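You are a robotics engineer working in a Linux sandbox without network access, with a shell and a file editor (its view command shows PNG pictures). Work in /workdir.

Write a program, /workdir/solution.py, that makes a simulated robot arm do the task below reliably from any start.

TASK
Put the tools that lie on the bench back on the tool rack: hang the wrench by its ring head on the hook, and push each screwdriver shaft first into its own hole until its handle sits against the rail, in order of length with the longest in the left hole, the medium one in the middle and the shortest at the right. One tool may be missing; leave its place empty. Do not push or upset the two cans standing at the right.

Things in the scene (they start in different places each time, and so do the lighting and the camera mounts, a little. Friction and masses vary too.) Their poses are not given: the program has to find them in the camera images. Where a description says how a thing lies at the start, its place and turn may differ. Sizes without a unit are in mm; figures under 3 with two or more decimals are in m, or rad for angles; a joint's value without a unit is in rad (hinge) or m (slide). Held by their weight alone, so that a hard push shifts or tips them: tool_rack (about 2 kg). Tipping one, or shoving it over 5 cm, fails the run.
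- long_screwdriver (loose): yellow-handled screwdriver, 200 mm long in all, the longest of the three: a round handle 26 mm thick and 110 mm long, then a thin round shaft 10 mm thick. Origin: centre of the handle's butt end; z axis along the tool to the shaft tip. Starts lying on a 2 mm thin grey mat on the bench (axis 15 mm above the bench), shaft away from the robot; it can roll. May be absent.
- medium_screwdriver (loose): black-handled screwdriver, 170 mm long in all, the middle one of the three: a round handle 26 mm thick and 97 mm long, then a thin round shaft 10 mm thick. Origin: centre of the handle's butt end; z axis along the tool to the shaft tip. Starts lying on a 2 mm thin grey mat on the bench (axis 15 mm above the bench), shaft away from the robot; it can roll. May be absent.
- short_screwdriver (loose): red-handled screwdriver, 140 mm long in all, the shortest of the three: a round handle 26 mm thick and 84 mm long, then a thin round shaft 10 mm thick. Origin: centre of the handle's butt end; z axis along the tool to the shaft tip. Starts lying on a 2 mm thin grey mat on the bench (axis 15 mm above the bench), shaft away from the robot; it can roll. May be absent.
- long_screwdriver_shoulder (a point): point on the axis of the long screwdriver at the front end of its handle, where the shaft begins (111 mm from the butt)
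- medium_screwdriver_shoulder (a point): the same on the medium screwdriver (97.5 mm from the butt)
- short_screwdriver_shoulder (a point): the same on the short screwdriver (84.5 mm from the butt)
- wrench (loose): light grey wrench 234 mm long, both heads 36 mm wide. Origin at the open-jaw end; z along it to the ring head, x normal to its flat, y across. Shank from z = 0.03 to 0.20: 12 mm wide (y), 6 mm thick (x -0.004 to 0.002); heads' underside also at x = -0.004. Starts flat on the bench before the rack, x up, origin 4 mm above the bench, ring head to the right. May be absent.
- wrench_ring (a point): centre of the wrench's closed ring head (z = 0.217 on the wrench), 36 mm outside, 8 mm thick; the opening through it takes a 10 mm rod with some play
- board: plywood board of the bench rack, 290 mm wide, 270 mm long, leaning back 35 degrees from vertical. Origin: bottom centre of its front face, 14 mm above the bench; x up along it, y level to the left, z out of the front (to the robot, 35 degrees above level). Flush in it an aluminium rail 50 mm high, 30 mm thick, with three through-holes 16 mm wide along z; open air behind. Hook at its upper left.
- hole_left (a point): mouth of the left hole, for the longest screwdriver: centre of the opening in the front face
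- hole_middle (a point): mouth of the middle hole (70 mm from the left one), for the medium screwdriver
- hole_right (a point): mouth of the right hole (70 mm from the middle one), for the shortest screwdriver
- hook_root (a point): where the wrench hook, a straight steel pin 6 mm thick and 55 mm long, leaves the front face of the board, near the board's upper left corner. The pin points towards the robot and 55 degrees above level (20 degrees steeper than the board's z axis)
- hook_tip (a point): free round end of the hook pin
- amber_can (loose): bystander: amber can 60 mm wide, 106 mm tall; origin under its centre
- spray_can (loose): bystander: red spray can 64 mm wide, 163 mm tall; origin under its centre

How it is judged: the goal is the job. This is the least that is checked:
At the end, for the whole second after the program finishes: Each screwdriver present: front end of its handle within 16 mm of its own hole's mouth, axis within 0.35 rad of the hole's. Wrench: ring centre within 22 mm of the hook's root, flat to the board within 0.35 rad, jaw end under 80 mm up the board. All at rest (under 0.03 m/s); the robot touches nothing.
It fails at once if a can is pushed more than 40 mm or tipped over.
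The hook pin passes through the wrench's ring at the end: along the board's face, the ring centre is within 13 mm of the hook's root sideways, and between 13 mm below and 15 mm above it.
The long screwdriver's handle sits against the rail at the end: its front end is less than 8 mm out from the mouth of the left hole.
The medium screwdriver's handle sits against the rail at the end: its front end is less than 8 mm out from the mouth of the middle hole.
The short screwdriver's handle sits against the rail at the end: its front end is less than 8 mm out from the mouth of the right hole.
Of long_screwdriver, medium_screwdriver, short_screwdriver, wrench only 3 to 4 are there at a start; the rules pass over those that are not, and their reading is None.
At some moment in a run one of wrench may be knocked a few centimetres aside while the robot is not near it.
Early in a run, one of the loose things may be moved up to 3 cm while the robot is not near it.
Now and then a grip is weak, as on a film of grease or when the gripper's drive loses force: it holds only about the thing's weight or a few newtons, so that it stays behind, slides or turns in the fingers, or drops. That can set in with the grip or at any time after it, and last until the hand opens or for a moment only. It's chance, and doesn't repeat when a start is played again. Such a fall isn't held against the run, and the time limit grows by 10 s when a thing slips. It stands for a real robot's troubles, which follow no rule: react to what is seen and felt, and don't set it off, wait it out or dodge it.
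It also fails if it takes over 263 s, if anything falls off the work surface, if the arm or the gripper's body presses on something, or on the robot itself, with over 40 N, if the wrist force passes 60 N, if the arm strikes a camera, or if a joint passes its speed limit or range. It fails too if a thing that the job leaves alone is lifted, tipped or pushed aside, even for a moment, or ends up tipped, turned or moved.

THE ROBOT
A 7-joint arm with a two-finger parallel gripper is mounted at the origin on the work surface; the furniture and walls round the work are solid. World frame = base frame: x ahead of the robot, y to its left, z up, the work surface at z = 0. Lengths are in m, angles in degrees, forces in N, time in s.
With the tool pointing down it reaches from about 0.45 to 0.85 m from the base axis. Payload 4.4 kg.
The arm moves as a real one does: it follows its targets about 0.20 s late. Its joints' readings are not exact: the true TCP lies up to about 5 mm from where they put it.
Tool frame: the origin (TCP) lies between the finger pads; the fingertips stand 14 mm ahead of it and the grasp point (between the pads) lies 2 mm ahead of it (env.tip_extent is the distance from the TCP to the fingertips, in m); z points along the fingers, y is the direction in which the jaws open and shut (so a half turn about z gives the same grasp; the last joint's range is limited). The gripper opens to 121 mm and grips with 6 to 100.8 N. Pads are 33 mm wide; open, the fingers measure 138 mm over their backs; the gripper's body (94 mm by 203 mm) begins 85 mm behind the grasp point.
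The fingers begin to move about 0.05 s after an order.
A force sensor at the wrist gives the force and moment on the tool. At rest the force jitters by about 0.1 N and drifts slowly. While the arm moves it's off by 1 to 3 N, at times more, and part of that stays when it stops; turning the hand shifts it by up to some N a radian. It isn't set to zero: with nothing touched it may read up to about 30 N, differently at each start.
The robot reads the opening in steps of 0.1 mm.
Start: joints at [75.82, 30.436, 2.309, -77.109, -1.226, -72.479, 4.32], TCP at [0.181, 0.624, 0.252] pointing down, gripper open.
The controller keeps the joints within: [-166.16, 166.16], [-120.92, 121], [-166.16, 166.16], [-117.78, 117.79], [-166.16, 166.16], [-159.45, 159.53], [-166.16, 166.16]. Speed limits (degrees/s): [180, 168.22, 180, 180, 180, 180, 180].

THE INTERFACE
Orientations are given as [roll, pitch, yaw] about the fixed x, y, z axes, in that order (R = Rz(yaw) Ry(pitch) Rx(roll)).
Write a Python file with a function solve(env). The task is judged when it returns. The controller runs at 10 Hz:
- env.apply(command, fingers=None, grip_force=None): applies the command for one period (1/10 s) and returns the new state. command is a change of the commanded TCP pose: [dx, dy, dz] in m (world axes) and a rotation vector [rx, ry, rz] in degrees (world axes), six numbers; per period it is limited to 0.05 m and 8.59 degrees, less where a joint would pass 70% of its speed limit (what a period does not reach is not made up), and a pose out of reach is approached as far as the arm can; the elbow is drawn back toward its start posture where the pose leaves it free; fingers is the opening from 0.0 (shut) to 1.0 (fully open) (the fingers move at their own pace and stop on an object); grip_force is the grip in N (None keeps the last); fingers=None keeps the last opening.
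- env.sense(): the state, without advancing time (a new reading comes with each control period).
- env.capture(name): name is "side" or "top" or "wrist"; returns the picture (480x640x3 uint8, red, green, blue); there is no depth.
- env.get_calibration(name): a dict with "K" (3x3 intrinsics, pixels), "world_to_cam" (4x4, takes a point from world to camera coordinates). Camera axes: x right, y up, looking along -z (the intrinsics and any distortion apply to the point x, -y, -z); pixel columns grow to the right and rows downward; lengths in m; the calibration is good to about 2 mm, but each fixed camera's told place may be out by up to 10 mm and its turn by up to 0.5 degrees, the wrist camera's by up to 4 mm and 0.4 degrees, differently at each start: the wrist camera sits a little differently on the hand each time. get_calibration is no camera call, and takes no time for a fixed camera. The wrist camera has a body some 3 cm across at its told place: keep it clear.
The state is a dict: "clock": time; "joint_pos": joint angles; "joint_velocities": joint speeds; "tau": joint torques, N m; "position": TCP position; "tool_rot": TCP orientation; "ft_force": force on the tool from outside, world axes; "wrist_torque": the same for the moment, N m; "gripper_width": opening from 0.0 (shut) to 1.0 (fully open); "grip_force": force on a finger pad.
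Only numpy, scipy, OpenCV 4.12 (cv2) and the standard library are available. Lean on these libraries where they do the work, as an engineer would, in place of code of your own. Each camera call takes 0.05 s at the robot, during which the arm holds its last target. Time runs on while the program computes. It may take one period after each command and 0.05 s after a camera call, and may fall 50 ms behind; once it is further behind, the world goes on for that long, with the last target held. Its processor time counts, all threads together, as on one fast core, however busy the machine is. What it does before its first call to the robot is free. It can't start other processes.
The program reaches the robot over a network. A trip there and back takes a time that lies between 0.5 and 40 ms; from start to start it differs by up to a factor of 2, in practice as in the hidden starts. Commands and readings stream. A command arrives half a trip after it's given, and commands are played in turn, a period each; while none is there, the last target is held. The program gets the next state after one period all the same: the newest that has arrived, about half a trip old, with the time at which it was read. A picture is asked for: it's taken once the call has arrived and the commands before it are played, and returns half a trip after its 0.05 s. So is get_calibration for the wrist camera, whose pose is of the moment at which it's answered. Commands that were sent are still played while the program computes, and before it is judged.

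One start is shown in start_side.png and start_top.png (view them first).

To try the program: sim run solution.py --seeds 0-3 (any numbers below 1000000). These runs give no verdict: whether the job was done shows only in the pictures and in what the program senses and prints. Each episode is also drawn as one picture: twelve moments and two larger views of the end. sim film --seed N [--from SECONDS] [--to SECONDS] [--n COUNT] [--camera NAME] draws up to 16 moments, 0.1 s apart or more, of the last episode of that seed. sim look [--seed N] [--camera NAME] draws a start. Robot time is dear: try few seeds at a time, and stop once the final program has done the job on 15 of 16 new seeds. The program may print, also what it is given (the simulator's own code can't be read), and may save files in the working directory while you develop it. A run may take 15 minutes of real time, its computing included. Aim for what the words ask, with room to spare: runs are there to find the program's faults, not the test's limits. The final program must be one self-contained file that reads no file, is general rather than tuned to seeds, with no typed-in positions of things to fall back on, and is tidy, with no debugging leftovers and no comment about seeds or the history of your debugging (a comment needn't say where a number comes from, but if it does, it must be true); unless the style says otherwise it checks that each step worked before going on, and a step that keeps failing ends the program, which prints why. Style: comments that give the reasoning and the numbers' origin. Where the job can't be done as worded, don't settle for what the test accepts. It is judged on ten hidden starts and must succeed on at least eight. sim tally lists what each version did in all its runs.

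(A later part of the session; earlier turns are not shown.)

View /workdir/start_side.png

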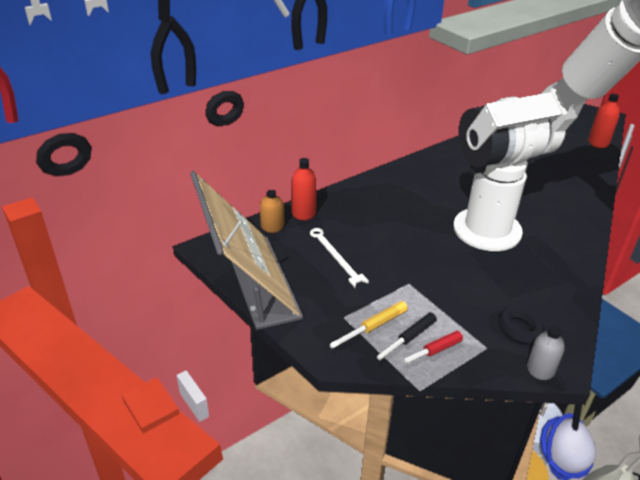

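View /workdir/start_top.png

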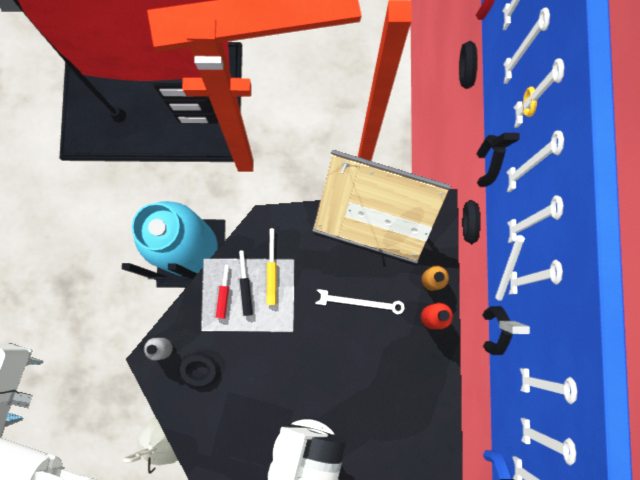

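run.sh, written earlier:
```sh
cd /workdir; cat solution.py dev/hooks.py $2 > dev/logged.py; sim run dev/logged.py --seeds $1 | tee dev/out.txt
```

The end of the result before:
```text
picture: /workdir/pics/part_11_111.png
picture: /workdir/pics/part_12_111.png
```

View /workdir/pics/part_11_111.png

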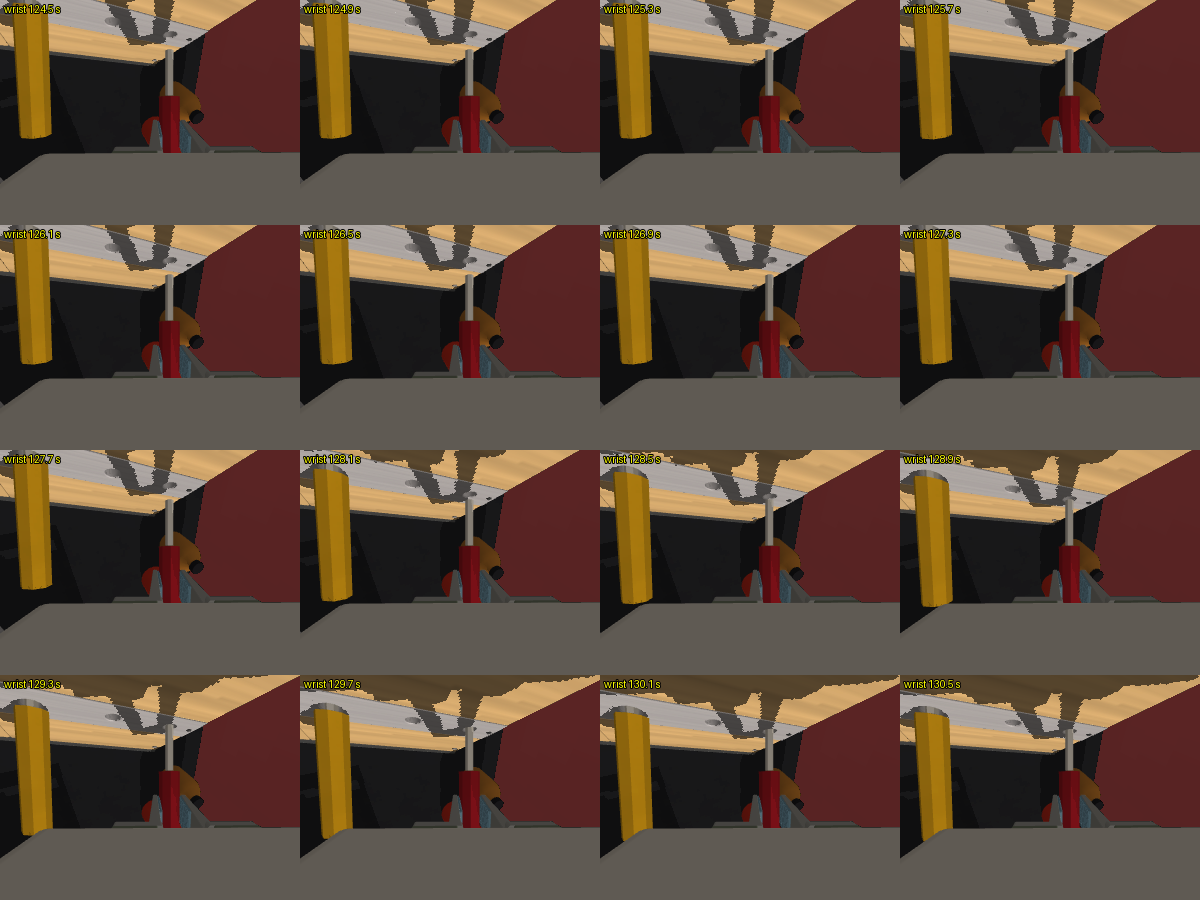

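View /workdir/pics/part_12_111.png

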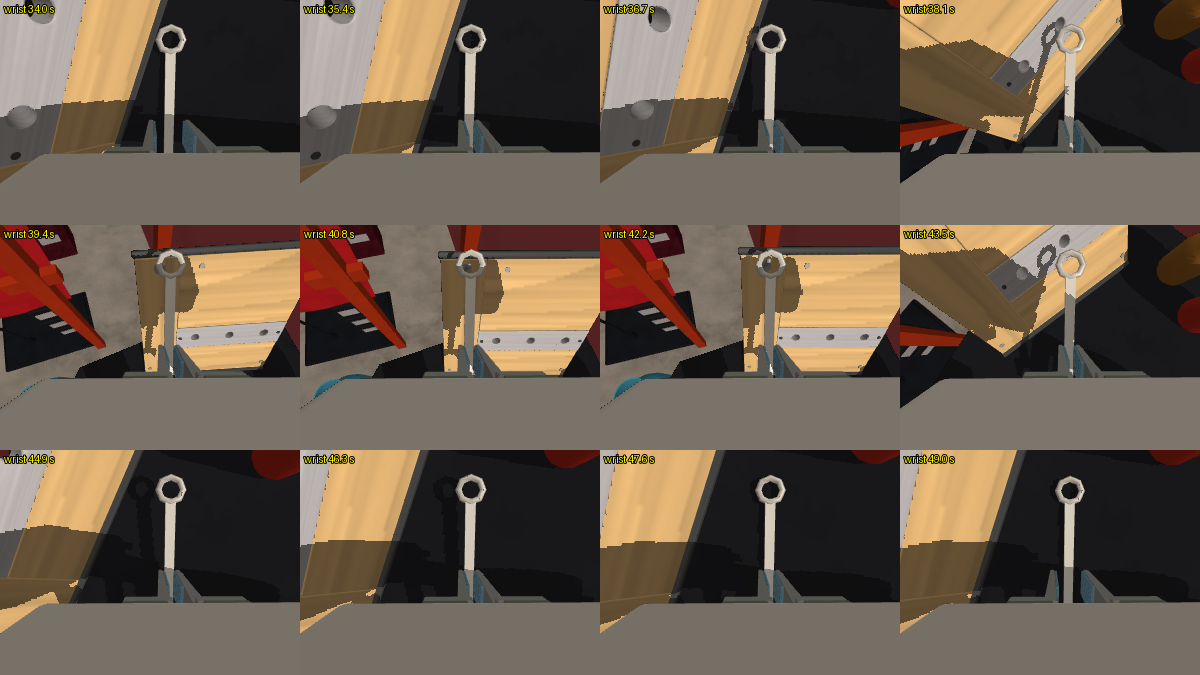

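```bash
cd /workdir && md5sum solution.py; sim run solution.py --seeds 119-123 | tee /tmp/o.txt; F=($(grep -o '/workdir/pics/film.*png' /tmp/o.txt)); python3 dev/ends.py ${F[@]:3}; cp dev/m.png dev/m2.png; python3 dev/ends.py ${F[@]:0:3}
```

View /workdir/dev/m.png

View /workdir/dev/m2.png

```text
59cac44b0866b85dcc99660cb5bde525  solution.py
seed 119: ran (119.08 s, 2.58 s of it while the program computed)
  peaks (forces smoothed over 0.04 s; joint_speed as a share of its limit): {'wrist_N': 11.79, 'joint_speed': 0.57}
  printed:
    wrench: seen in its place
    long screwdriver: seen in its place
    short screwdriver: not there
    medium screwdriver: seen in its place
seed 120: ran (126.33 s, 2.61 s of it while the program computed)
  peaks (forces smoothed over 0.04 s; joint_speed as a share of its limit): {'wrist_N': 18.81, 'joint_speed': 0.58}
  printed:
    wrench: the grip is weak; gripping again
    long screwdriver: the grip is weak; gripping again
    wrench: seen in its place
    long screwdriver: seen in its place
    short screwdriver: seen in its place
    medium screwdriver: not there
seed 121: ran (128.37 s, 2.85 s of it while the program computed)
  peaks (forces smoothed over 0.04 s; joint_speed as a share of its limit): {'wrist_N': 25.31, 'joint_speed': 0.58}
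  printed:
    wrench: seen in its place
    long screwdriver: not there
    short screwdriver: seen in its place
    medium screwdriver: seen in its place
seed 122: ran (136.49 s, 2.87 s of it while the program computed)
  peaks (forces smoothed over 0.04 s; joint_speed as a share of its limit): {'wrist_N': 14.93, 'joint_speed': 0.58}
  printed:
    wrench: seen in its place
    long screwdriver: seen in its place
    short screwdriver: seen in its place
    medium screwdriver: not there
seed 123: ran (156.65 s, 3.18 s of it while the program computed)
  peaks (forces smoothed over 0.04 s; joint_speed as a share of its limit): {'wrist_N': 19.85, 'joint_speed': 0.58}
  printed:
    wrench: seen in its place
    long screwdriver: seen in its place
    short screwdriver: seen in its place
    medium screwdriver: seen in its place
seed 119 drawn, picture: /workdir/pics/film_53_119.png
seed 120 drawn, picture: /workdir/pics/film_53_120.png
seed 121 drawn, picture: /workdir/pics/film_53_121.png
seed 122 drawn, picture: /workdir/pics/film_53_122.png
seed 123 drawn, picture: /workdir/pics/film_53_123.png
5 run
```

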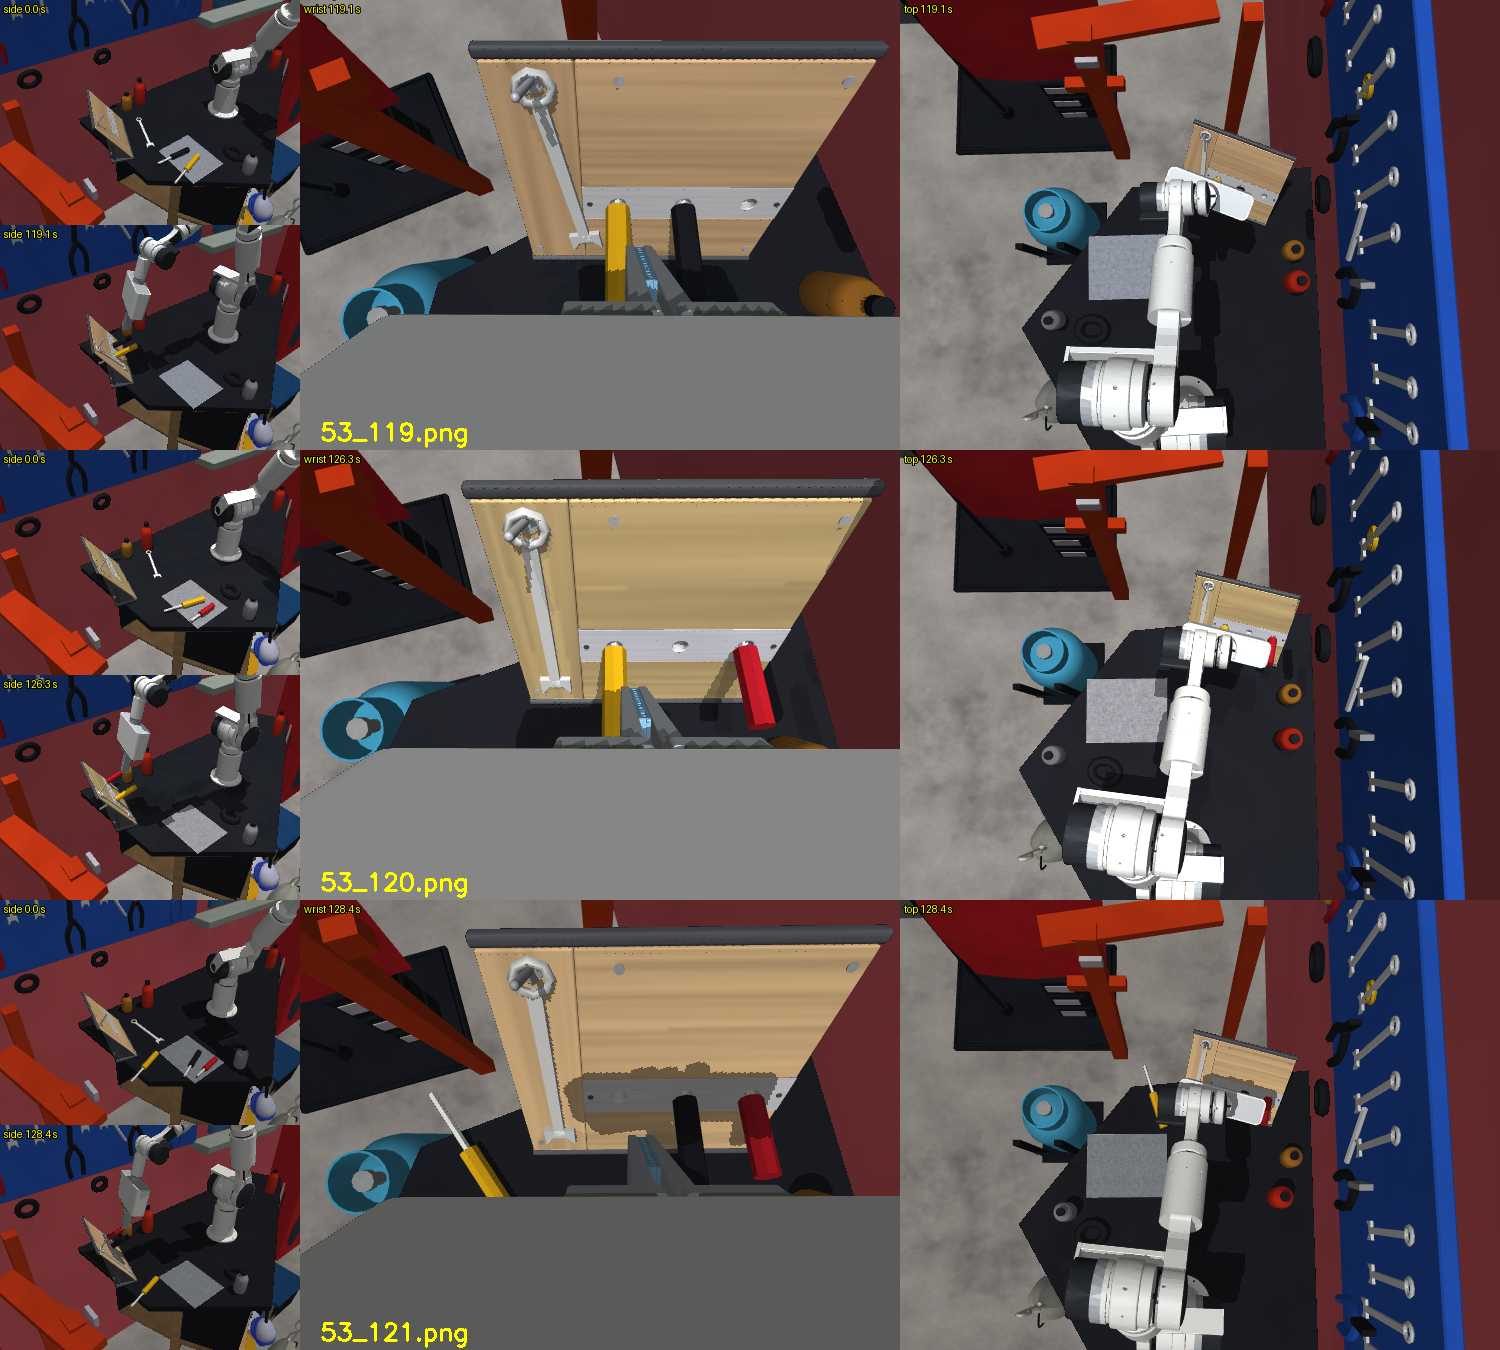

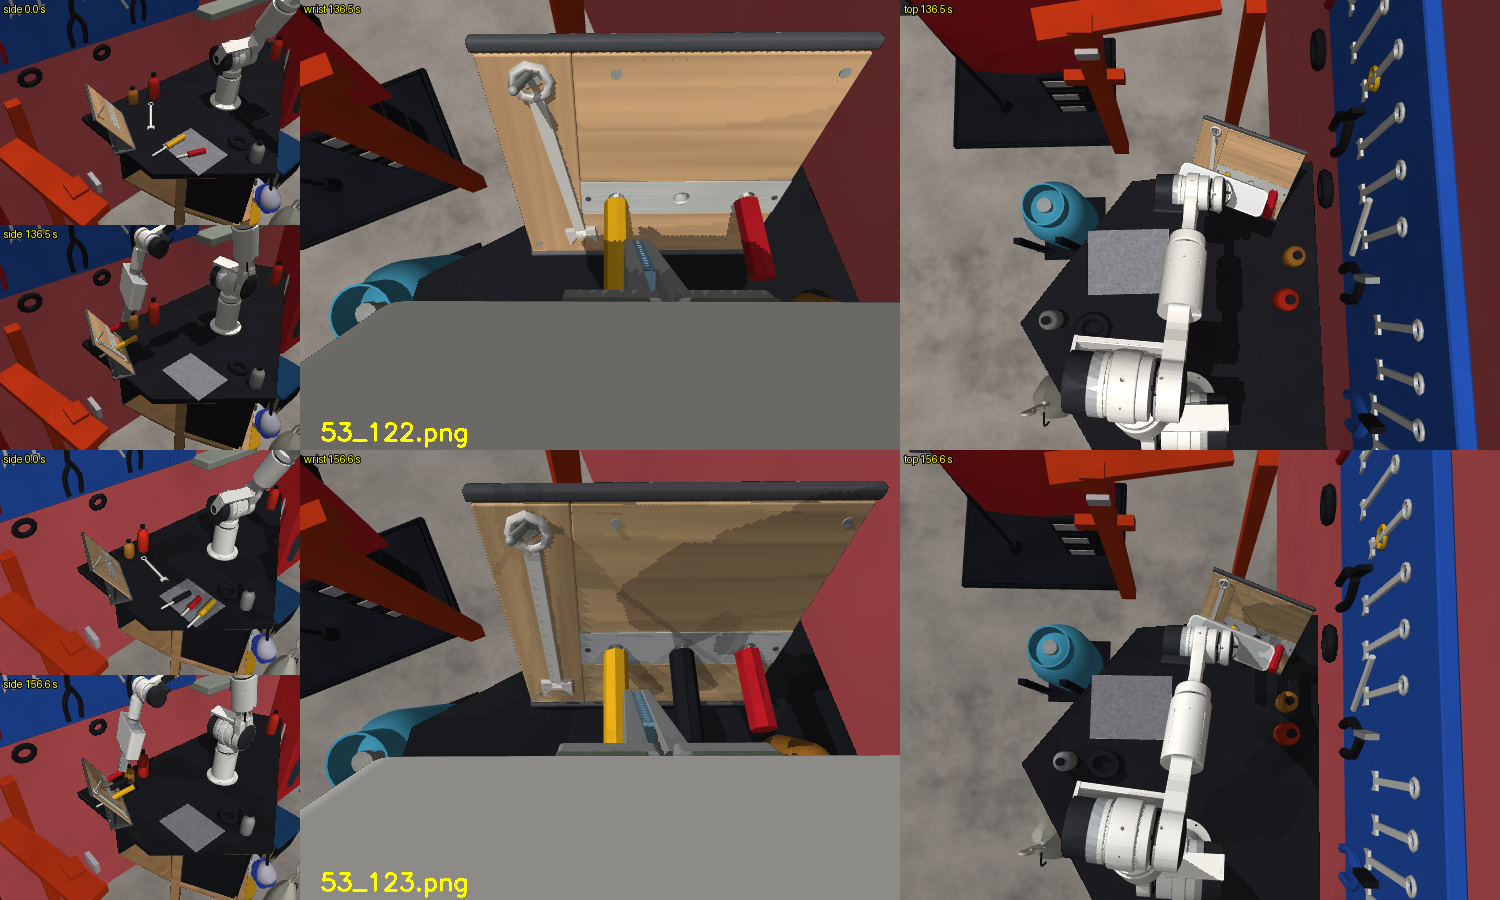

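```bash
cd /workdir && cp solution.py dev/v_series.py; for s in $(seq 108 123); do sim look --seed $s --camera top | grep -o '/workdir.*png'; done > /tmp/looks.txt
ALL="$(for i in $(seq 9 33); do echo pics/look_$i.png; done) $(cat /tmp/looks.txt)"
python3 dev/t6.py $ALL | cut -d' ' -f1,3- > /tmp/before.txt
cat > /tmp/e.py <<'EOF'
from ed import *
with Ed() as e:
    e.between("""            # Against chance likenesses, such as""","""                self.lying[tool] = pose
                self.present.add""","""            # Against chance likenesses, such as black bars on the floor: a screwdriver not seen
            # before must lie on the bench with its shaft away from the robot, as given. The bench
            # is black too, so a black one must be on the light mat, unless it cannot be absent.
            beside = transform(pose, grid(np.linspace(0, tool.handle, 10), (-0.02, 0.02), [0]))
            credible = pose[0, 0] > 0.5 and self.on_bench(beside).mean() > 0.5
            if tool.colour == "black" and len(self.present) >= 3:
                credible = credible and view.shows("bright", beside).mean() > 0.2
            if tool is WRENCH or tool in self.present or credible:
""")
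EOF
PYTHONPATH=dev python3 /tmp/e.py && awk 'length>100 {print NR": "$0}' solution.py; python3 -m pyflakes solution.py
python3 dev/t6.py $ALL | cut -d' ' -f1,3- > /tmp/after.txt; wc -l /tmp/after.txt; diff /tmp/before.txt /tmp/after.txt; diff dev/v_series.py solution.py
```

```text
41 /tmp/after.txt
39c39
< /workdir/pics/look_47.png [  0.566  -0.1   -15.207] -0.355 3 ['shor', 'wren', 'medi'] [0.73, 0.75, 0.98, 0.87]
---
> /workdir/pics/look_47.png [  0.566  -0.1   -15.207] -0.355 3 ['long', 'shor', 'wren', 'medi'] [0.73, 0.75, 0.98, 0.87]
837c837,838
<             # before must lie as given, on the light mat and with its shaft away from the robot.
---
>             # before must lie on the bench with its shaft away from the robot, as given. The bench
>             # is black too, so a black one must be on the light mat, unless it cannot be absent.
839,841c840,843
<             as_given = (view.shows("bright", beside).mean() > 0.2 and pose[0, 0] > 0.5
<                         and self.on_bench(beside).mean() > 0.5)
<             if tool is WRENCH or tool in self.present or as_given:
---
>             credible = pose[0, 0] > 0.5 and self.on_bench(beside).mean() > 0.5
>             if tool.colour == "black" and len(self.present) >= 3:
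>                 credible = credible and view.shows("bright", beside).mean() > 0.2
>             if tool is WRENCH or tool in self.present or credible:
```

```bash
cd /workdir && sim run solution.py --seeds 121 | tee /tmp/o.txt; python3 dev/ends.py $(grep -o '/workdir/pics/film.*png' /tmp/o.txt); sim tally | tail -12; grep -niE 'seed|debug|todo|open\(|pickle|imwrite' solution.py
```

View /workdir/dev/m.png

```text
seed 121: ran (116.63 s, 3.26 s of it while the program computed)
  peaks (forces smoothed over 0.04 s; joint_speed as a share of its limit): {'wrist_N': 12.97, 'joint_speed': 0.58}
  printed:
    long screwdriver: the grip is weak; gripping again
    short screwdriver, attempt 1: there is no free place to lay it down
    short screwdriver, attempt 2: there is no free route
    Stopped with the job unfinished: there is no free place to lay it down
seed 121 drawn, picture: /workdir/pics/film_54_121.png
1 run
version 9, dev/logged.py: 2 runs, on seeds 7-8; peak wrist force 13 N, highest fall 19 mm, largest shift of a thing to be left alone 0 mm
version 10, dev/logged.py: 1 runs, on seeds 7; peak wrist force 28 N, highest fall 18 mm, largest shift of a thing to be left alone 0 mm
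version 11, dev/logged.py: 4 runs, on seeds 25,32,35,38; peak wrist force 18 N, highest fall 33 mm, largest shift of a thing to be left alone 0 mm
version 12, dev/logged.py: 1 runs, on seeds 20; peak wrist force 10 N, highest fall 3 mm, largest shift of a thing to be left alone 0 mm
version 13, dev/logged.py: 3 runs, on seeds 22,24,28; peak wrist force 25 N, highest fall 144 mm, largest shift of a thing to be left alone 0 mm
version 14, solution.py: 4 runs, on seeds 100-103; peak wrist force 20 N, highest fall 24 mm, largest shift of a thing to be left alone 0 mm
version 15, dev/logged.py: 1 runs, on seeds 100; peak wrist force 25 N, highest fall 10 mm, largest shift of a thing to be left alone 0 mm
version 16, dev/logged.py: 1 runs, on seeds 100; peak wrist force 17 N, highest fall 0 mm, largest shift of a thing to be left alone 0 mm
version 17, dev/logged.py: 1 runs, on seeds 100; peak wrist force 13 N, highest fall 9 mm, largest shift of a thing to be left alone 0 mm
version 18, solution.py: 4 runs, on seeds 104-107; peak wrist force 20 N, highest fall 22 mm, largest shift of a thing to be left alone 1 mm
version 19, solution.py: 17 runs, on seeds 106,108-123; peak wrist force 25 N, highest fall 22 mm, largest shift of a thing to be left alone 0 mm
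version 20, solution.py as it stands: 1 runs, on seeds 121; peak wrist force 13 N, highest fall 9 mm, largest shift of a thing to be left alone 0 mm
```

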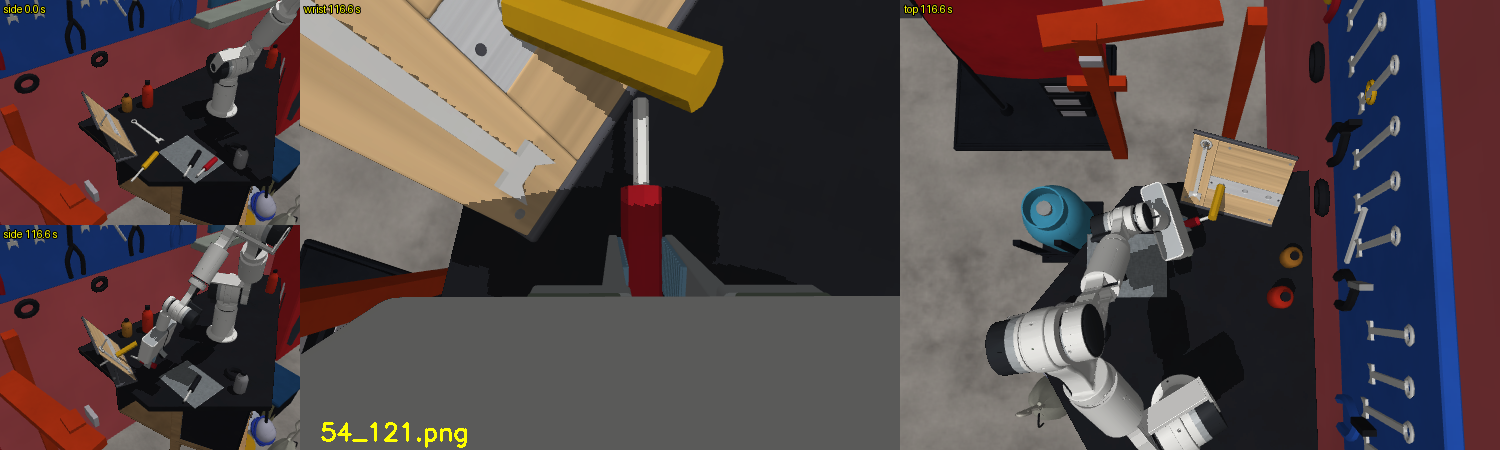

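```bash
cd /workdir && rm -f dev/d/* dev/r[0-9]*; cat > dev/dump.py <<'EOF'
_ld=Job.lay_down;_k=[0]
def _l(s):
    _k[0]+=1;sc=s.scene;d=dict(vars(sc))
    for k in('lying','racked'): d[k]={t.name:v for t,v in d[k].items()}
    for k in('present','handled','false_leads'): d.pop(k)
    _R.setdefault('lay',[]).append(dict(scene=d,held=s.held.name,grasp=s.grasp,target=s.arm.target,opening=s.arm.opening));_ld(s)
Job.lay_down=_l
_att=Job.attempt
def _a(s,t):
    if t is MEDIUM or s.arm.state['clock']>150: raise RuntimeError('dev stop')
    _att(s,t)
Job.attempt=_a
EOF
bash dev/run.sh 121,111 dev/dump.py; for f in dev/r[0-9]*.txt; do echo == $f; sed 's/ screwdriver//g; s/  */ /g' $f | cut -c1-170; done
```

View /workdir/pics/film_54_121.png

```text
seed 121: ran (107.87 s, 2.67 s of it while the program computed)
  peaks (forces smoothed over 0.04 s; joint_speed as a share of its limit): {'wrist_N': 14.94, 'joint_speed': 0.58}
  printed:
    [39] wrench: the grip is weak; gripping again
    [104] short screwdriver: the grip is weak; gripping again
    [106] short screwdriver, attempt 1: there is no free place to lay it down
    [106] Stopped with the job unfinished: there is no free place to lay it down
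    log 2341 weak [35.6, 37.0, 38.2, 100.6, 101.8, 103.0]
seed 111: ran (166.27 s, 3.22 s of it while the program computed)
  peaks (forces smoothed over 0.04 s; joint_speed as a share of its limit): {'wrist_N': 18.06, 'joint_speed': 0.56}
  printed:
    [42] wrench, attempt 1: held like this it leaves the hand no room at the rack
    [157] short screwdriver, attempt 1: the tip does not find the hole
    [165] dev stop
    log 1926 weak [59.9]
seed 111 drawn, picture: /workdir/pics/film_56_111.png
seed 121 drawn, picture: /workdir/pics/film_56_121.png
2 run
== dev/r1926.txt
 0.0 survey {'long': array([ 0.374, 0.063, 11.192, 0. ]), 'shor': array([ 0.365, 0.22 , -3.216, 0. ]), 'wren': array([ 0.444, -0.03 , -89.384, 0. ]), 'medi': array([ 0.36
 0.0 calibrate
 19.1 cal [ 0.5423 -0.1458 -14.2221] [ 0. -0.38 -0.12 -0.11 0.24 0.19 0.49] [ 0.0759 -0.0242 -0.1967]
 23.7 survey {'long': array([ 0.376, 0.073, 10.76 , 0. ]), 'shor': array([ 0.367, 0.23 , -3. , 0. ]), 'wren': array([ 0.487, 0.015, -85.76 , 0. ]), 'medi': array([ 0.363,
 23.7 pick wrench
 29.2 close [ 0.4848 0.0147 0.004 -85. 0. -0. ] pic 9
 29.2 grasp [ 0.105 0. -0.01 ] tilt [ 0. -0.] (np.float64(0.036000000000000004), True) room 0.004 [ 0.02 24. 0.011]
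 33.0 feel (0.012, 4.0) False left mm [-0.1 -0. -0.4] peakF [ 0.1 0.6 -0.2] end [ 0.1 0.2 -0.2] fold 0.511
 34.8 feel (0.005, 2.2) True left mm [-0.2 0. -5.6] peakF [-2.3 2.1 15.9] end [-1.9 1.1 8.8] fold 0.51
 37.1 hold [0.2765 0.544 ] 0.69 w 0.011 80 pic 11 [ 3. 35. -12. -110. 12. -36. 67.]
 37.5 hang
 40.5 hold [1.3056 2.2736] 0.56 w 0.011 80 pic 12 [ 33. 19. -32. -118. 0. -17. 17.]
 41.8 hold [1.5821 0.7408] 0.58 w 0.011 80 pic 13 [ 37. 19. -36. -118. 5. -17. 14.]
 41.8 >>> wrench, attempt 1: held like this it leaves the hand no room at the rack
 41.8 recover
 42.5 hold [ 0.7296 -0.5136] 0.34 w 0.011 80 pic 15 [ 37. 19. -36. -118. 5. -17. 14.]
 42.5 lay_down
 48.5 feel (0.012, 4.0) True left mm [-0.2 0.3 -3.9] peakF [-0.5 -0.3 7.7] end [0. 0.4 0.5] fold 0.462
 49.6 pick wrench
 52.1 close [ 0.4319 -0.0162 0.004 -85.36 0. -0. ] pic 17
 52.1 grasp [ 0.12 0. -0.0127] tilt [-10. -0.] (np.float64(0.036000000000000004), True) room 0.028 [ 0.02 13. 0.011]
 56.2 feel (0.012, 4.0) False left mm [-0. 0.1 -0.2] peakF [ 0.4 -0.2 0.1] end [ 0.2 -0.3 0.1] fold 0.497
 58.0 feel (0.005, 2.2) True left mm [-0.1 0.1 -5. ] peakF [-0.6 0.7 9.8] end [-0.9 0.8 8. ] fold 0.496
 60.7 hold [-0.1296 -2.0576] 0.69 w 0.0082 80 pic 19 [ -4. 38. -22. -109. 32. -46. 37.]
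 61.1 hang
 64.2 hold [ 0.1469 -0.3568] 0.46 w 0.0082 80 pic 20 [ 29. 20. -29. -117. -0. -15. 18.]
 66.2 feel (0.015, 4.0) False left mm [ 0.1 0.2 -0.3] peakF [ 0.4 -0.5 0.1] end [-0.2 -0.4 -0. ] fold 0.468
 67.6 feel (0.03, 5.0) False left mm [ 0.1 0.2 -0.7] peakF [ 0.7 0.5 -0.2] end [ 0.2 0.3 -0.1] fold 0.473
 68.2 feel (0.015, 3.0) False left mm [-0.5 0.3 -0.7] peakF [0.6 0.3 0.1] end [ 0.1 -0.3 -0. ] fold 0.47
 72.1 inspect [ 0.5423 -0.1458 -14.2221] {'wrench': 0.0} ['[ 0.0047 -0.0009 -0.256 ] 0.64'] rackfit [ 0.26 0.04 -0.1 ] pic 21
 72.1 pick long
 74.2 close [ 0.3748 0.0723 0.013 11.24 0. -0. ] pic 23
 74.2 grasp [ 0.0622 0. -0.0024] tilt [ 5. -0.] (np.float64(0.05), True) room 0.02 [0.02 0. 0.05]
 79.9 feel (0.012, 4.0) False left mm [-0.3 -0. -0.3] peakF [ 0.6 -0.4 0.4] end [ 0.3 -0.4 0.1] fold 0.423
 81.7 feel (0.005, 2.2) True left mm [-0.4 0.3 -7.7] peakF [-0.8 1.4 8.9] end [0.1 0.2 0.1] fold 0.423
 82.7 fine [ 0.38 0. 0.01 -0.16] 9.6
 84.0 hold [-1.2243 -1.1296] 0.74 w 0.0251 80 pic 25 [ 41. 39. -37. -117. 42. -33. -36.]
 84.0 fine [ 0.06 0.07 -0.02 -0.16] 9.6
 84.0 fine [ 0.06 0.06 -0.02 -0.16] 9.6
 84.4 insert
 89.6 hold [-0.7944 -0.6592] 0.71 w 0.0251 80 pic 26 [ -5. 36. -6. -85. 5. -84. 2.]
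 89.6 fine [ 0.53 0.85 0.07 -0.16] 8.8
 89.6 fine [ 0.53 0.85 0.07 -0.16] 8.8
 92.2 feel (0.008, 2.2) False left mm [ 0.1 0. -0.1] peakF [-0.6 0. -0.2] end [-0.3 0.1 0. ] fold 0.692
 92.4 hold [-1.284 0.504] 0.58 w 0.0251 80 pic 27 [ -9. 38. 0. -83. 2. -84. 5.]
 93.7 feel (0.035, 4.0) False left mm [ 0.4 -0. -0.4] peakF [ 0.5 0. -0.6] end [-0. -0.3 -0.2] fold 0.713
 97.4 inspect [ 0.5423 -0.1458 -14.2221] {'wrench': 0.0, 'long': 0.0346} ['[ 0.0346 11.652 0. ] 0.88'] rackfit [ 0.08 -0.17 -0.12] pic 28
 97.4 push_home long
 101.0 feel (0.02, 3.0) False left mm [ 0.1 -0.1 -0.3] peakF [-1.5 0.8 0. ] end [-0.9 0.3 0.7] fold 0.598
 103.0 feel (0.008, 3.0) True left mm [ 1. -0.1 -0.9] peakF [-4.4 1.2 2.7] end [-3. 0.9 1.5] fold 0.604
 105.5 inspect [ 0.5423 -0.1458 -14.2221] {'wrench': 0.0, 'long': 0.0034} ['[0.0034 9.552 0. ] 0.89'] rackfit [ 0.27 -0.1 -0.11] pic 29
 105.5 pick short
 109.0 close [ 0.3662 0.2299 0.013 -2.856 0. -0. ] pic 31
 109.0 grasp [ 0.0356 0. -0.0037] tilt [10. -0.] (np.float64(0.05), True) room 0.024 [ 0.02 -27. 0.02]
 114.9 feel (0.012, 4.0) False left mm [-0.2 0.1 -0.3] peakF [-0.3 0.5 0.3] end [-0.1 0.2 0.3] fold 0.421
 116.3 feel (0.005, 2.2) True left mm [-0.2 1.1 -7.6] peakF [-1.1 0.8 6.2] end [ 0. 0.1 -0. ] fold 0.42
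 117.3 fine [-0.64 -0. 0.82 0.39] 9.6
 118.7 hold [4.3292 6.8192] 0.44 w 0.0251 80 pic 33 [ 67. 41. -40. -117. 42. -28. 0.]
 118.7 fine [-0.01 -0.01 0.87 0.39] 9.8
 118.7 fine [0.28 0.66 0.88 0.39] 9.7
 119.1 insert
 126.9 hold [-0.3652 8.3696] 0.54 w 0.0251 80 pic 34 [ 3. 39. -14. -92. -17. -71. 3.]
 126.9 fine [ 0.06 0.66 -0.04 0.39] 8.6
 126.9 fine [-0.76 7.6 0.79 0.39] 6.7
 129.5 feel (0.008, 2.2) False left mm [ 0.1 0. -0.2] peakF [-0.3 0.5 -0.2] end [-0.1 0.1 -0.1] fold 0.665
 129.7 hold [-0.7756 10.8128] 0.45 w 0.0251 80 pic 35 [ 0. 41. -11. -89. -19. -72. 4.]
 131.1 hold [-0.5812 7. ] 0.6 w 0.0251 80 pic 36 [ 1. 38. -11. -92. -19. -72. 5.]
 131.1 fine [-0.07 0.74 0.25 0.39] 8.5
 131.1 fine [-0.74 5.89 0.8 0.39] 6.7
 134.2 feel (0.008, 2.2) True left mm [ 1.2 -0.8 -1. ] peakF [-1.3 -0.8 -2.4] end [-1.3 -0.8 -2.4] fold 0.667
 135.6 hold [-0.3652 9.456 ] 0.51 w 0.0251 80 pic 37 [ -0. 38. -10. -92. -20. -72. 5.]
 135.6 fine [ 0.55 -1.73 -0.29 0.39] 8.2
 135.6 fine [-0.77 8.61 0.79 0.39] 6.7
 136.9 hold [5.5052 8.2576] 0.49 w 0.0251 80 pic 38 [ 1. 36. -10. -94. -20. -72. 5.]
 136.9 fine [ 0.2 0.13 -0.13 0.39] 8.8
 136.9 fine [5.11 7.85 0.79 0.39] 6.9
 139.8 feel (0.008, 2.2) True left mm [ 5.8 -1.2 -4.6] peakF [-3.5 1.5 4. ] end [-0.6 0. 0.9] fold 0.657
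 141.1 hold [-0.3652 9. ] 0.52 w 0.0251 80 pic 39 [ 0. 38. -10. -93. -20. -71. 5.]
 141.1 fine [ 0.12 0.59 -0.13 0.39] 8.6
 141.1 fine [-0.75 8.22 0.79 0.39] 6.6
 143.3 feel (0.008, 2.2) True left mm [ 5.8 -1.2 -4. ] peakF [-3.7 1.5 4. ] end [-1.3 0.4 0.6] fold 0.661
 144.6 hold [-0.3652 9.3696] 0.52 w 0.0251 80 pic 40 [ 0. 38. -10. -93. -20. -72. 6.]
 144.6 fine [ 0.11 0.68 -0.1 0.39] 8.6
 144.6 fine [-0.75 8.28 0.8 0.39] 6.6
 147.3 feel (0.008, 2.2) False left mm [ 0. -0.1 -0.3] peakF [ 0.8 1.9 -0.4] end [ 0.3 1.9 -0.2] fold 0.665
 147.5 hold [-0.2548 11.3472] 0.45 w 0.0251 80 pic 41 [ -1. 40. -9. -90. -20. -72. 5.]
 148.9 hold [-0.3652 9.216 ] 0.53 w 0.0251 80 pic 42 [ -0. 38. -10. -93. -20. -72. 5.]
 148.9 fine [ 0.1 0.69 -0.12 0.39] 8.6
 148.9 fine [-0.76 8.29 0.79 0.39] 6.7
 151.3 feel (0.008, 2.2) True left mm [ 5.6 -1.4 -4.2] peakF [-3.8 1.4 3.6] end [-0.4 -0.5 0.1] fold 0.667
 152.7 hold [-0.3652 8.9136] 0.53 w 0.0251 80 pic 43 [ -0. 38. -10. -92. -20. -73. 5.]
 152.7 fine [ 0.31 -0.61 -0.11 0.39] 8.4
 152.7 fine [-0.77 8.09 0.79 0.39] 6.7
 155.5 feel (0.008, 2.2) True left mm [ 5.3 -1.7 -4. ] peakF [-3.2 1.3 3.8] end [-0. 0.3 0.4] fold 0.654
 156.7 hold [-0.3652 8.616 ] 0.53 w 0.0251 80 pic 44 [ 0. 38. -10. -94. -20. -71. 6.]
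 156.7 fine [ 0.13 0.56 -0.1 0.39] 8.4
 156.7 fine [-0.73 8. 0.79 0.39] 6.7
 157.1 >>> short, attempt 1: the tip does not find the hole
 157.1 recover
 157.7 hold [ 7.4108 -3.1296] 0.42 w 0.0251 80 pic 46 [ 0. 38. -10. -94. -20. -71. 6.]
 157.7 lay_down
 163.8 feel (0.012, 4.0) True left mm [-0.2 0.7 -3.8] peakF [-0.8 4.7 18.2] end [1.2 1.3 6.1] fold 0.486
 164.9 >>> dev stop
== dev/r2341.txt
 0.0 survey {'long': array([ 0.51 , 0.039, 17.144, 0. ]), 'shor': array([0.327, 0.237, 7.216, 0. ]), 'wren': array([ 0.44 , -0.009, -87.144, 0. ]), 'medi': array([ 0.354,
 0.0 calibrate
 18.9 cal [ 0.5615 -0.1408 -15.5728] [ 0. -0.38 -0.2 -0.12 0.29 0.24 0.28] [ 0.0722 -0.0257 -0.1954]
 23.5 survey {'long': array([ 0.518, 0.047, 17.216, 0. ]), 'shor': array([0.335, 0.245, 7. , 0. ]), 'wren': array([ 0.447, -0. , -87.144, 0. ]), 'medi': array([ 0.361, 0.
 23.5 pick wrench
 28.1 close [ 0.447 -0.0003 0.004 -87.24 0. -0. ] pic 9
 28.1 grasp [ 0.105 0. -0.0127] tilt [-10. -0.] (np.float64(0.036000000000000004), True) room 0.04 [ 0.02 10. 0.011]
 32.0 feel (0.012, 4.0) False left mm [ 0.1 -0. -0.2] peakF [-0.7 -0.1 -0.5] end [-0.3 -0.2 -0.4] fold 0.494
 33.8 feel (0.005, 2.2) True left mm [ 0. -0. -5.] peakF [-0.9 0.5 9.3] end [-0.7 -0.2 6.6] fold 0.493
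 36.3 hold [0.0432 0.144 ] 0.75 w 0.0107 38 pic 11 [ -6. 35. -14. -111. 26. -42. 48.]
 38.5 feel (0.012, 6.0) False left mm [-0.1 0.2 -0.4] peakF [-0.5 0.1 0.2] end [ 0.2 -0. -0.2] fold 0.493
 39.1 >>> wrench: the grip is weak; gripping again
 41.1 hold [-0.1944 0. ] 0.74 w 0.0098 80 pic 13 [ -6. 35. -14. -111. 26. -42. 48.]
 41.5 hang
 45.8 hold [ 0.672 -0.5136] 0.58 w 0.0098 80 pic 14 [ 34. 25. -34. -118. 5. -9. 16.]
 47.8 feel (0.015, 4.0) False left mm [ 0.2 0.2 -0.3] peakF [ 0.2 -0.4 0.6] end [-0.3 0.2 -0.1] fold 0.457
 49.2 feel (0.03, 5.0) False left mm [ 0.3 0.3 -0.7] peakF [ 0.5 -0.7 -0.2] end [ 0.5 -0.2 -0.1] fold 0.463
 49.8 feel (0.015, 3.0) False left mm [-0.5 -0. -0.5] peakF [-0.5 0.2 0.2] end [-0.2 0.2 0.1] fold 0.46
 53.8 inspect [ 0.5615 -0.1408 -15.5728] {'wrench': 0.0} ['[ 0.0042 -0.0004 -0.256 ] 0.79'] rackfit [ 0.27 0.04 -0.1 ] pic 15
 53.8 pick long
 55.8 close [ 0.5188 0.0461 0.013 17.856 0. -0. ] pic 17
 55.8 grasp [ 0.0533 0. -0.0048] tilt [15. -0.] (np.float64(0.05), True) room 0.029 [ 0.02 22. 0. ]
 61.7 feel (0.012, 4.0) False left mm [-0.3 0.4 -0.3] peakF [-0.4 -0.2 0.3] end [ 0. -0.3 -0.3] fold 0.489
 63.6 feel (0.005, 2.2) True left mm [-0.5 0.5 -5. ] peakF [-4.7 0.5 14.5] end [-2.9 1.8 11.3] fold 0.488
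 64.6 fine [-0.67 -0. -0.34 1.2 ] 8.4
 65.9 hold [1.3056 0.1008] 0.56 w 0.0251 80 pic 19 [ 11. 32. -3. -115. 13. -19. -22.]
 65.9 fine [ 0.22 0.01 -0.36 1.2 ] 8.4
 65.9 fine [ 0.22 0.01 -0.36 1.2 ] 8.3
 66.3 insert
 72.4 hold [-0.0012 5.0864] 0.76 w 0.025 80 pic 20 [-22. 29. 3. -94. 19. -74. -4.]
 72.4 fine [-0.73 2.43 -0.46 1.2 ] 8.4
 72.4 fine [-0.6 5.8 -0.18 1.2 ] 9.8
 73.8 hold [0.3444 5.36 ] 0.77 w 0.025 80 pic 21 [-23. 27. 4. -96. 19. -74. -4.]
 73.8 fine [-0.71 1.77 -0.59 1.2 ] 9.6
 73.8 fine [-0.54 6. -0.24 1.2 ] 8.8
 75.1 hold [0.9437 3.544 ] 0.74 w 0.025 80 pic 22 [-23. 28. 4. -95. 19. -71. -4.]
 75.1 fine [-0.16 2.53 -0.29 1.2 ] 8.1
 75.1 fine [-0.07 4.08 -0.17 1.2 ] 9.6
 76.4 hold [0.8573 3.4464] 0.76 w 0.025 80 pic 23 [-23. 25. 4. -98. 19. -71. -4.]
 76.4 fine [-0.03 -1.3 -0.64 1.2 ] 7.8
 76.4 fine [ 0.05 3.51 -0.21 1.2 ] 9.6
 79.1 hold [ 0.7056 -0.1296] 0.78 w 0.025 80 pic 24 [ -6. 26. 0. -97. 1. -67. 8.]
 79.1 fine [-0.02 0.56 -0.19 1.2 ] 9.0
 79.1 fine [-0.02 0.57 -0.19 1.2 ] 9.0
 81.7 feel (0.008, 2.2) False left mm [-0. -0.2 -0.2] peakF [0.2 0.3 0.7] end [-0. 0.2 0.4] fold 0.63
 81.9 hold [ 0.684 -1.088] 0.67 w 0.025 80 pic 25 [ -7. 28. -0. -95. 1. -67. 7.]
 84.4 feel (0.035, 4.0) False left mm [ 0.3 0.1 -0.6] peakF [-0.1 -0.9 -0. ] end [-0. -0. -0.4] fold 0.678
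 86.0 feel (0.007, 2.5) True left mm [ 1. 0.2 -2.3] peakF [-5.3 1.5 6.7] end [-1. -0. 0.7] fold 0.682
 89.2 inspect [ 0.5615 -0.1408 -15.5728] {'wrench': 0.0, 'long': 0.003} ['[ 0.003 12. 0. ] 0.89'] rackfit [ 0.62 -0.03 -0.24] pic 26
 89.2 pick short
 92.0 close [ 0.3348 0.2456 0.013 6.6 0. -0. ] pic 28
 92.0 grasp [ 0.0473 0. -0.001 ] tilt [ 0. -0.] (np.float64(0.05), np.False_) room 0.019 [ -0.008 -21. 0. ]
 97.6 feel (0.012, 4.0) False left mm [-0.1 -0. -0.3] peakF [ 0.6 -0.4 -0.1] end [-0. -0.2 0.3] fold 0.467
 99.0 feel (0.005, 2.2) True left mm [-0.2 -0. -7.4] peakF [-1.5 1. 14.3] end [-0.4 0.9 5.3] fold 0.466
 103.1 feel (0.012, 6.0) False left mm [-0.3 -0. -0.5] peakF [ 0.4 -0.2 0.6] end [ 0. 0.1 -0.2] fold 0.466
 103.6 >>> short: the grip is weak; gripping again
 105.5 lay_down
 105.5 >>> short, attempt 1: there is no free place to lay it down
 105.5 recover
 106.3 hold [1.96 9.5296] 0.3 w 0.0251 80 pic 30 [ 50. 31. -17. -115. 14. -37. 18.]
 106.3 lay_down
 106.3 >>> Stopped with the job unfinished: there is no free place to lay it down
```

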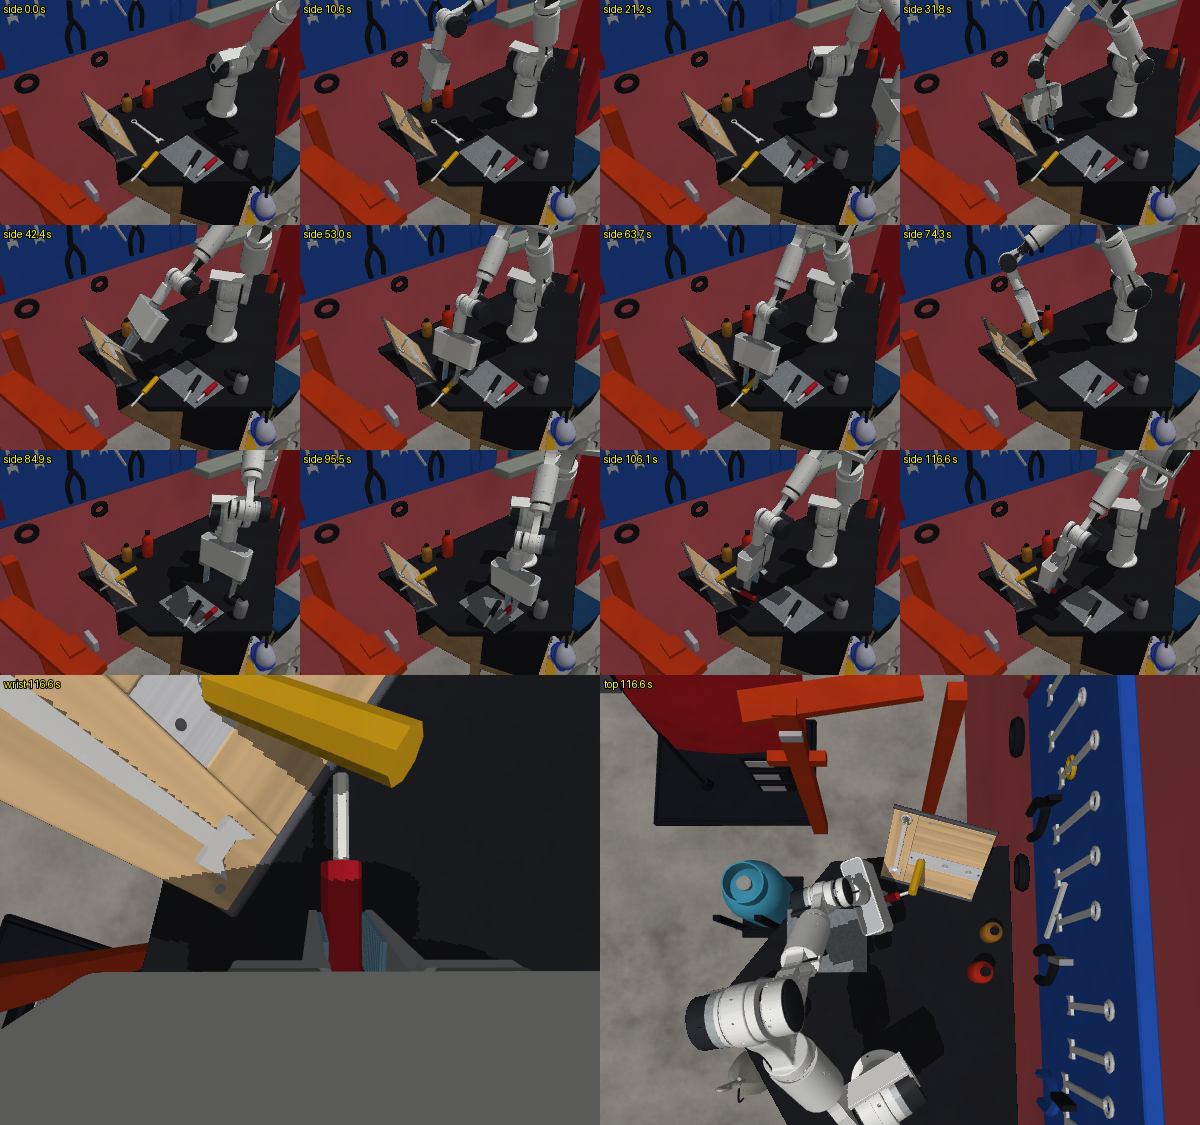

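```bash
cd /workdir && cat > /tmp/e.py <<'EOF'
from ed import *
with Ed() as e:
    e.between("""        dark = (view.layer("dark") > 0.5) & (view.layer("red") < 0.2)""","""        view.hide(transform(self.board, grid((0, BOARD_LENGTH),""",
"""        dark = ((view.layer("dark") > 0.5) & (view.layer("red") < 0.2)).astype(np.uint8)
        corners = view.on_level(cv2.convexHull(cv2.findNonZero(bare_bench(dark)))[:, 0], 0)[:, :2]
        self.bench, self.wall_y = ConvexHull(corners).equations, corners[:, 1].min()
        self.lying = {}
        self.find_tools(view, [tool for tool in TOOLS if tool not in self.racked])

        for tool, pose in self.lying.items():  # the bench under a tool is free once it is gone
            pixels, scale = view.project(spine(tool, pose)[:, :3])
            cv2.polylines(dark, [pixels.round().astype(np.int32)], False, 1, int(0.05 * scale[0, 0]))
        spots = grid(np.arange(0.3, 0.7, 0.02), np.arange(-0.3, 0.3, 0.02), [0])
        pixels, scale = view.project(spots)
        distances = cv2.distanceTransform(bare_bench(dark), cv2.DIST_L2, 3)
        self.spots = np.c_[spots[:, :2], sample(distances, pixels) / scale[:, 0]]

""")
    e.r("""cv2.polylines(dark, [pixels.round().astype(np.int32)], False, 1, int(0.05 * scale[0, 0]))""","""cv2.polylines(dark, [np.int32(pixels.round())], False, 1, int(0.05 * scale.max()))""")
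    e.r("""        self.free_spots = None  # (x, y, distance to anything that is not bare bench)
""","""        self.spots = None  # (x, y, distance to anything that is neither bare bench nor a tool)
""")
    e.r("""def largest_patch(mask):
    count, labels, stats, _ = cv2.connectedComponentsWithStats(mask.astype(np.uint8))
""",'''def bare_bench(dark):
    """The largest patch of a mask, once the thin things that adjoin it are cut off."""
    broad = cv2.morphologyEx(dark, cv2.MORPH_OPEN, disc(9))
    count, labels, stats, _ = cv2.connectedComponentsWithStats(broad)
''')
    e.r("""    def room(self, hand, opening, load=None):
""",'''    def free_spots(self):
        """Places on the bench as (x, y, level distance to the nearest thing there now)."""
        gaps = cdist(self.spots[:, :2], self.balls[:, :2]) - self.balls[:, 3]
        return np.c_[self.spots[:, :2], np.minimum(self.spots[:, 2], gaps.min(axis=1))]

    def room(self, hand, opening, load=None):
''')
    e.r("""abs(np.sin(np.radians(tilt)))

        def merit""","""abs(np.sin(np.radians(tilt)))
        spots = scene.free_spots()

        def merit""")
    e.r("scene.free_spots[cdist(ends, scene.free_spots[:, :2])","spots[cdist(ends, spots[:, :2])")
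    e.r("for x, y, free in scene.free_spots if","for x, y, free in spots if")
    e.r("""            if all(scene.room(pose, 0.06) > 0.015 for pose in (next_grip, hand, standing)):
""","""            stages = ((next_grip, None), (hand, None), (standing, self.load()))
            if all(scene.room(pose, 0.06, load) > 0.015 for pose, load in stages):
""")
    e.r("""        return slide < -0.004 or abs(droop) > 10 or not self.still_holding()
""","""        # Giving way by the 7 mm takes a turn of 14 degrees or more. With the tip hidden, shadows
        # can feign one of up to 11.5 (measured).
        return slide < -0.004 or abs(droop) > 13 or not self.still_holding()
""")
EOF
PYTHONPATH=dev python3 /tmp/e.py && awk 'length>100 {print NR": "$0}' solution.py; python3 -m pyflakes solution.py
cat > dev/t10.py <<'EOF'
import sys,pickle,time;sys.path[:0]=['dev','.']
from solution import *
c=pickle.load(open('dev/p0.pkl','rb'))['top'][1];mount=pickle.load(open('dev/d/2341.pkl','rb'))['mount']
class A:
    opening=0.025
    def __getattr__(s,n): return lambda *a,**k:None
for f in sys.argv[1:]:
    v=View(cv2.imread(f)[...,::-1].copy(),c['K'],inverse(c['world_to_cam']));s=Scene(mount);s.survey(v);row=[]
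    for t in [t for t in TOOLS if t in s.lying]:
        pose=s.lying.pop(t);s.gather_obstacles();pl=s.plan_grasp(t,pose)
        if pl is None: row.append('NOGRASP');continue
        r=t.name[:1]+('' if pl[2] else '*')
        for droop in (0,20,70):
            j=Job.__new__(Job);j.arm=A();j.arm.target=shift(z=.05)@pose@pl[0];j.scene=s;j.held=t;j.grasp=slipped(unrolled(pl[0]),0,droop);j.travel=lambda *a:0
            try:
                j.lay_down();p=s.lying.pop(t);q=s.plan_grasp(t,p);r+=' D' if q and q[2] else ' indirect'
            except StepFailed: r+=' NONE'
        row.append(r);s.racked[t]=0.003 if t.handle else 0
    print(f[-11:],' | '.join(row))
EOF
python3 dev/t10.py $(for i in $(seq 9 33); do echo pics/look_$i.png; done) $(cat /tmp/looks.txt)
```

```text
/look_9.png w D D D | l D D D | s D D D | m D D D
look_10.png w D D D | l D D D | m D D D
look_11.png l D D D | s D D D | m D D D
look_12.png w D D D | l D D D | s D D D | m D D D
look_13.png w D D D | l D D D | s D D D | m D D D
look_14.png w D D D | l D D D | s D D D | m D D D
look_15.png w D D D | s D D D | m D D D
look_16.png w* D D D | l D D D | s D D D | m D D D
look_17.png w D D D | l D D D | s D D D
look_18.png w D D D | l D D D | s D D D | m D D D
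look_19.png w D D D | l D D D | s* D D D | m D D D
look_20.png w D D D | l D D D | m D D D
look_21.png w D D D | l D D D | s D D D | m D D D
look_22.png w D D D | s D D D | m D D D
look_23.png w D D D | l D D D | s D D D | m D D D
look_24.png w D D D | l D D D | s D D D | m D D D
look_25.png w D D D | l D D D | s D D D | m D D D
look_26.png w D D D | s* D D D | m D D D
look_27.png l D D D | s D D D | m D D D
look_28.png w* D D D | l D D D | s D D D | m D D D
look_29.png w D D D | l D D D | s* D D D | m D D D
look_30.png w D D D | l D D D | m D D D
look_31.png w D D D | l D D D | m D D D
look_32.png l D D D | s D D D | m D D D
look_33.png w D D D | l D D D | s D D D
look_34.png w D D D | l D D D | s D D D | m D D D
look_35.png l D D D | s D D D | m D D D
look_36.png w D D D | l D D D | s D D D | m D D D
look_37.png w D D D | l D D D | s D D D | m D D D
look_38.png w D D D | l D D D | s D NONE D | m D D D
look_39.png w D D D | l D D D | s D D D | m D D D
look_40.png w D D D | l D D D | s D D D
look_41.png w D D D | l D D D
look_42.png l D D D | s D D D | m D D D
look_43.png w D D D | s D D D | m D D D
look_44.png l D D D | s D D D | m D D D
look_45.png w D D D | l D D D | m D D D
look_46.png w D D D | l D D D | s D D D
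look_47.png w D D D | l D D D | s D D D | m D D D
look_48.png w D D D | l D D D | s D D D
look_49.png w D D D | l D D D | s D D D | m D D D
```

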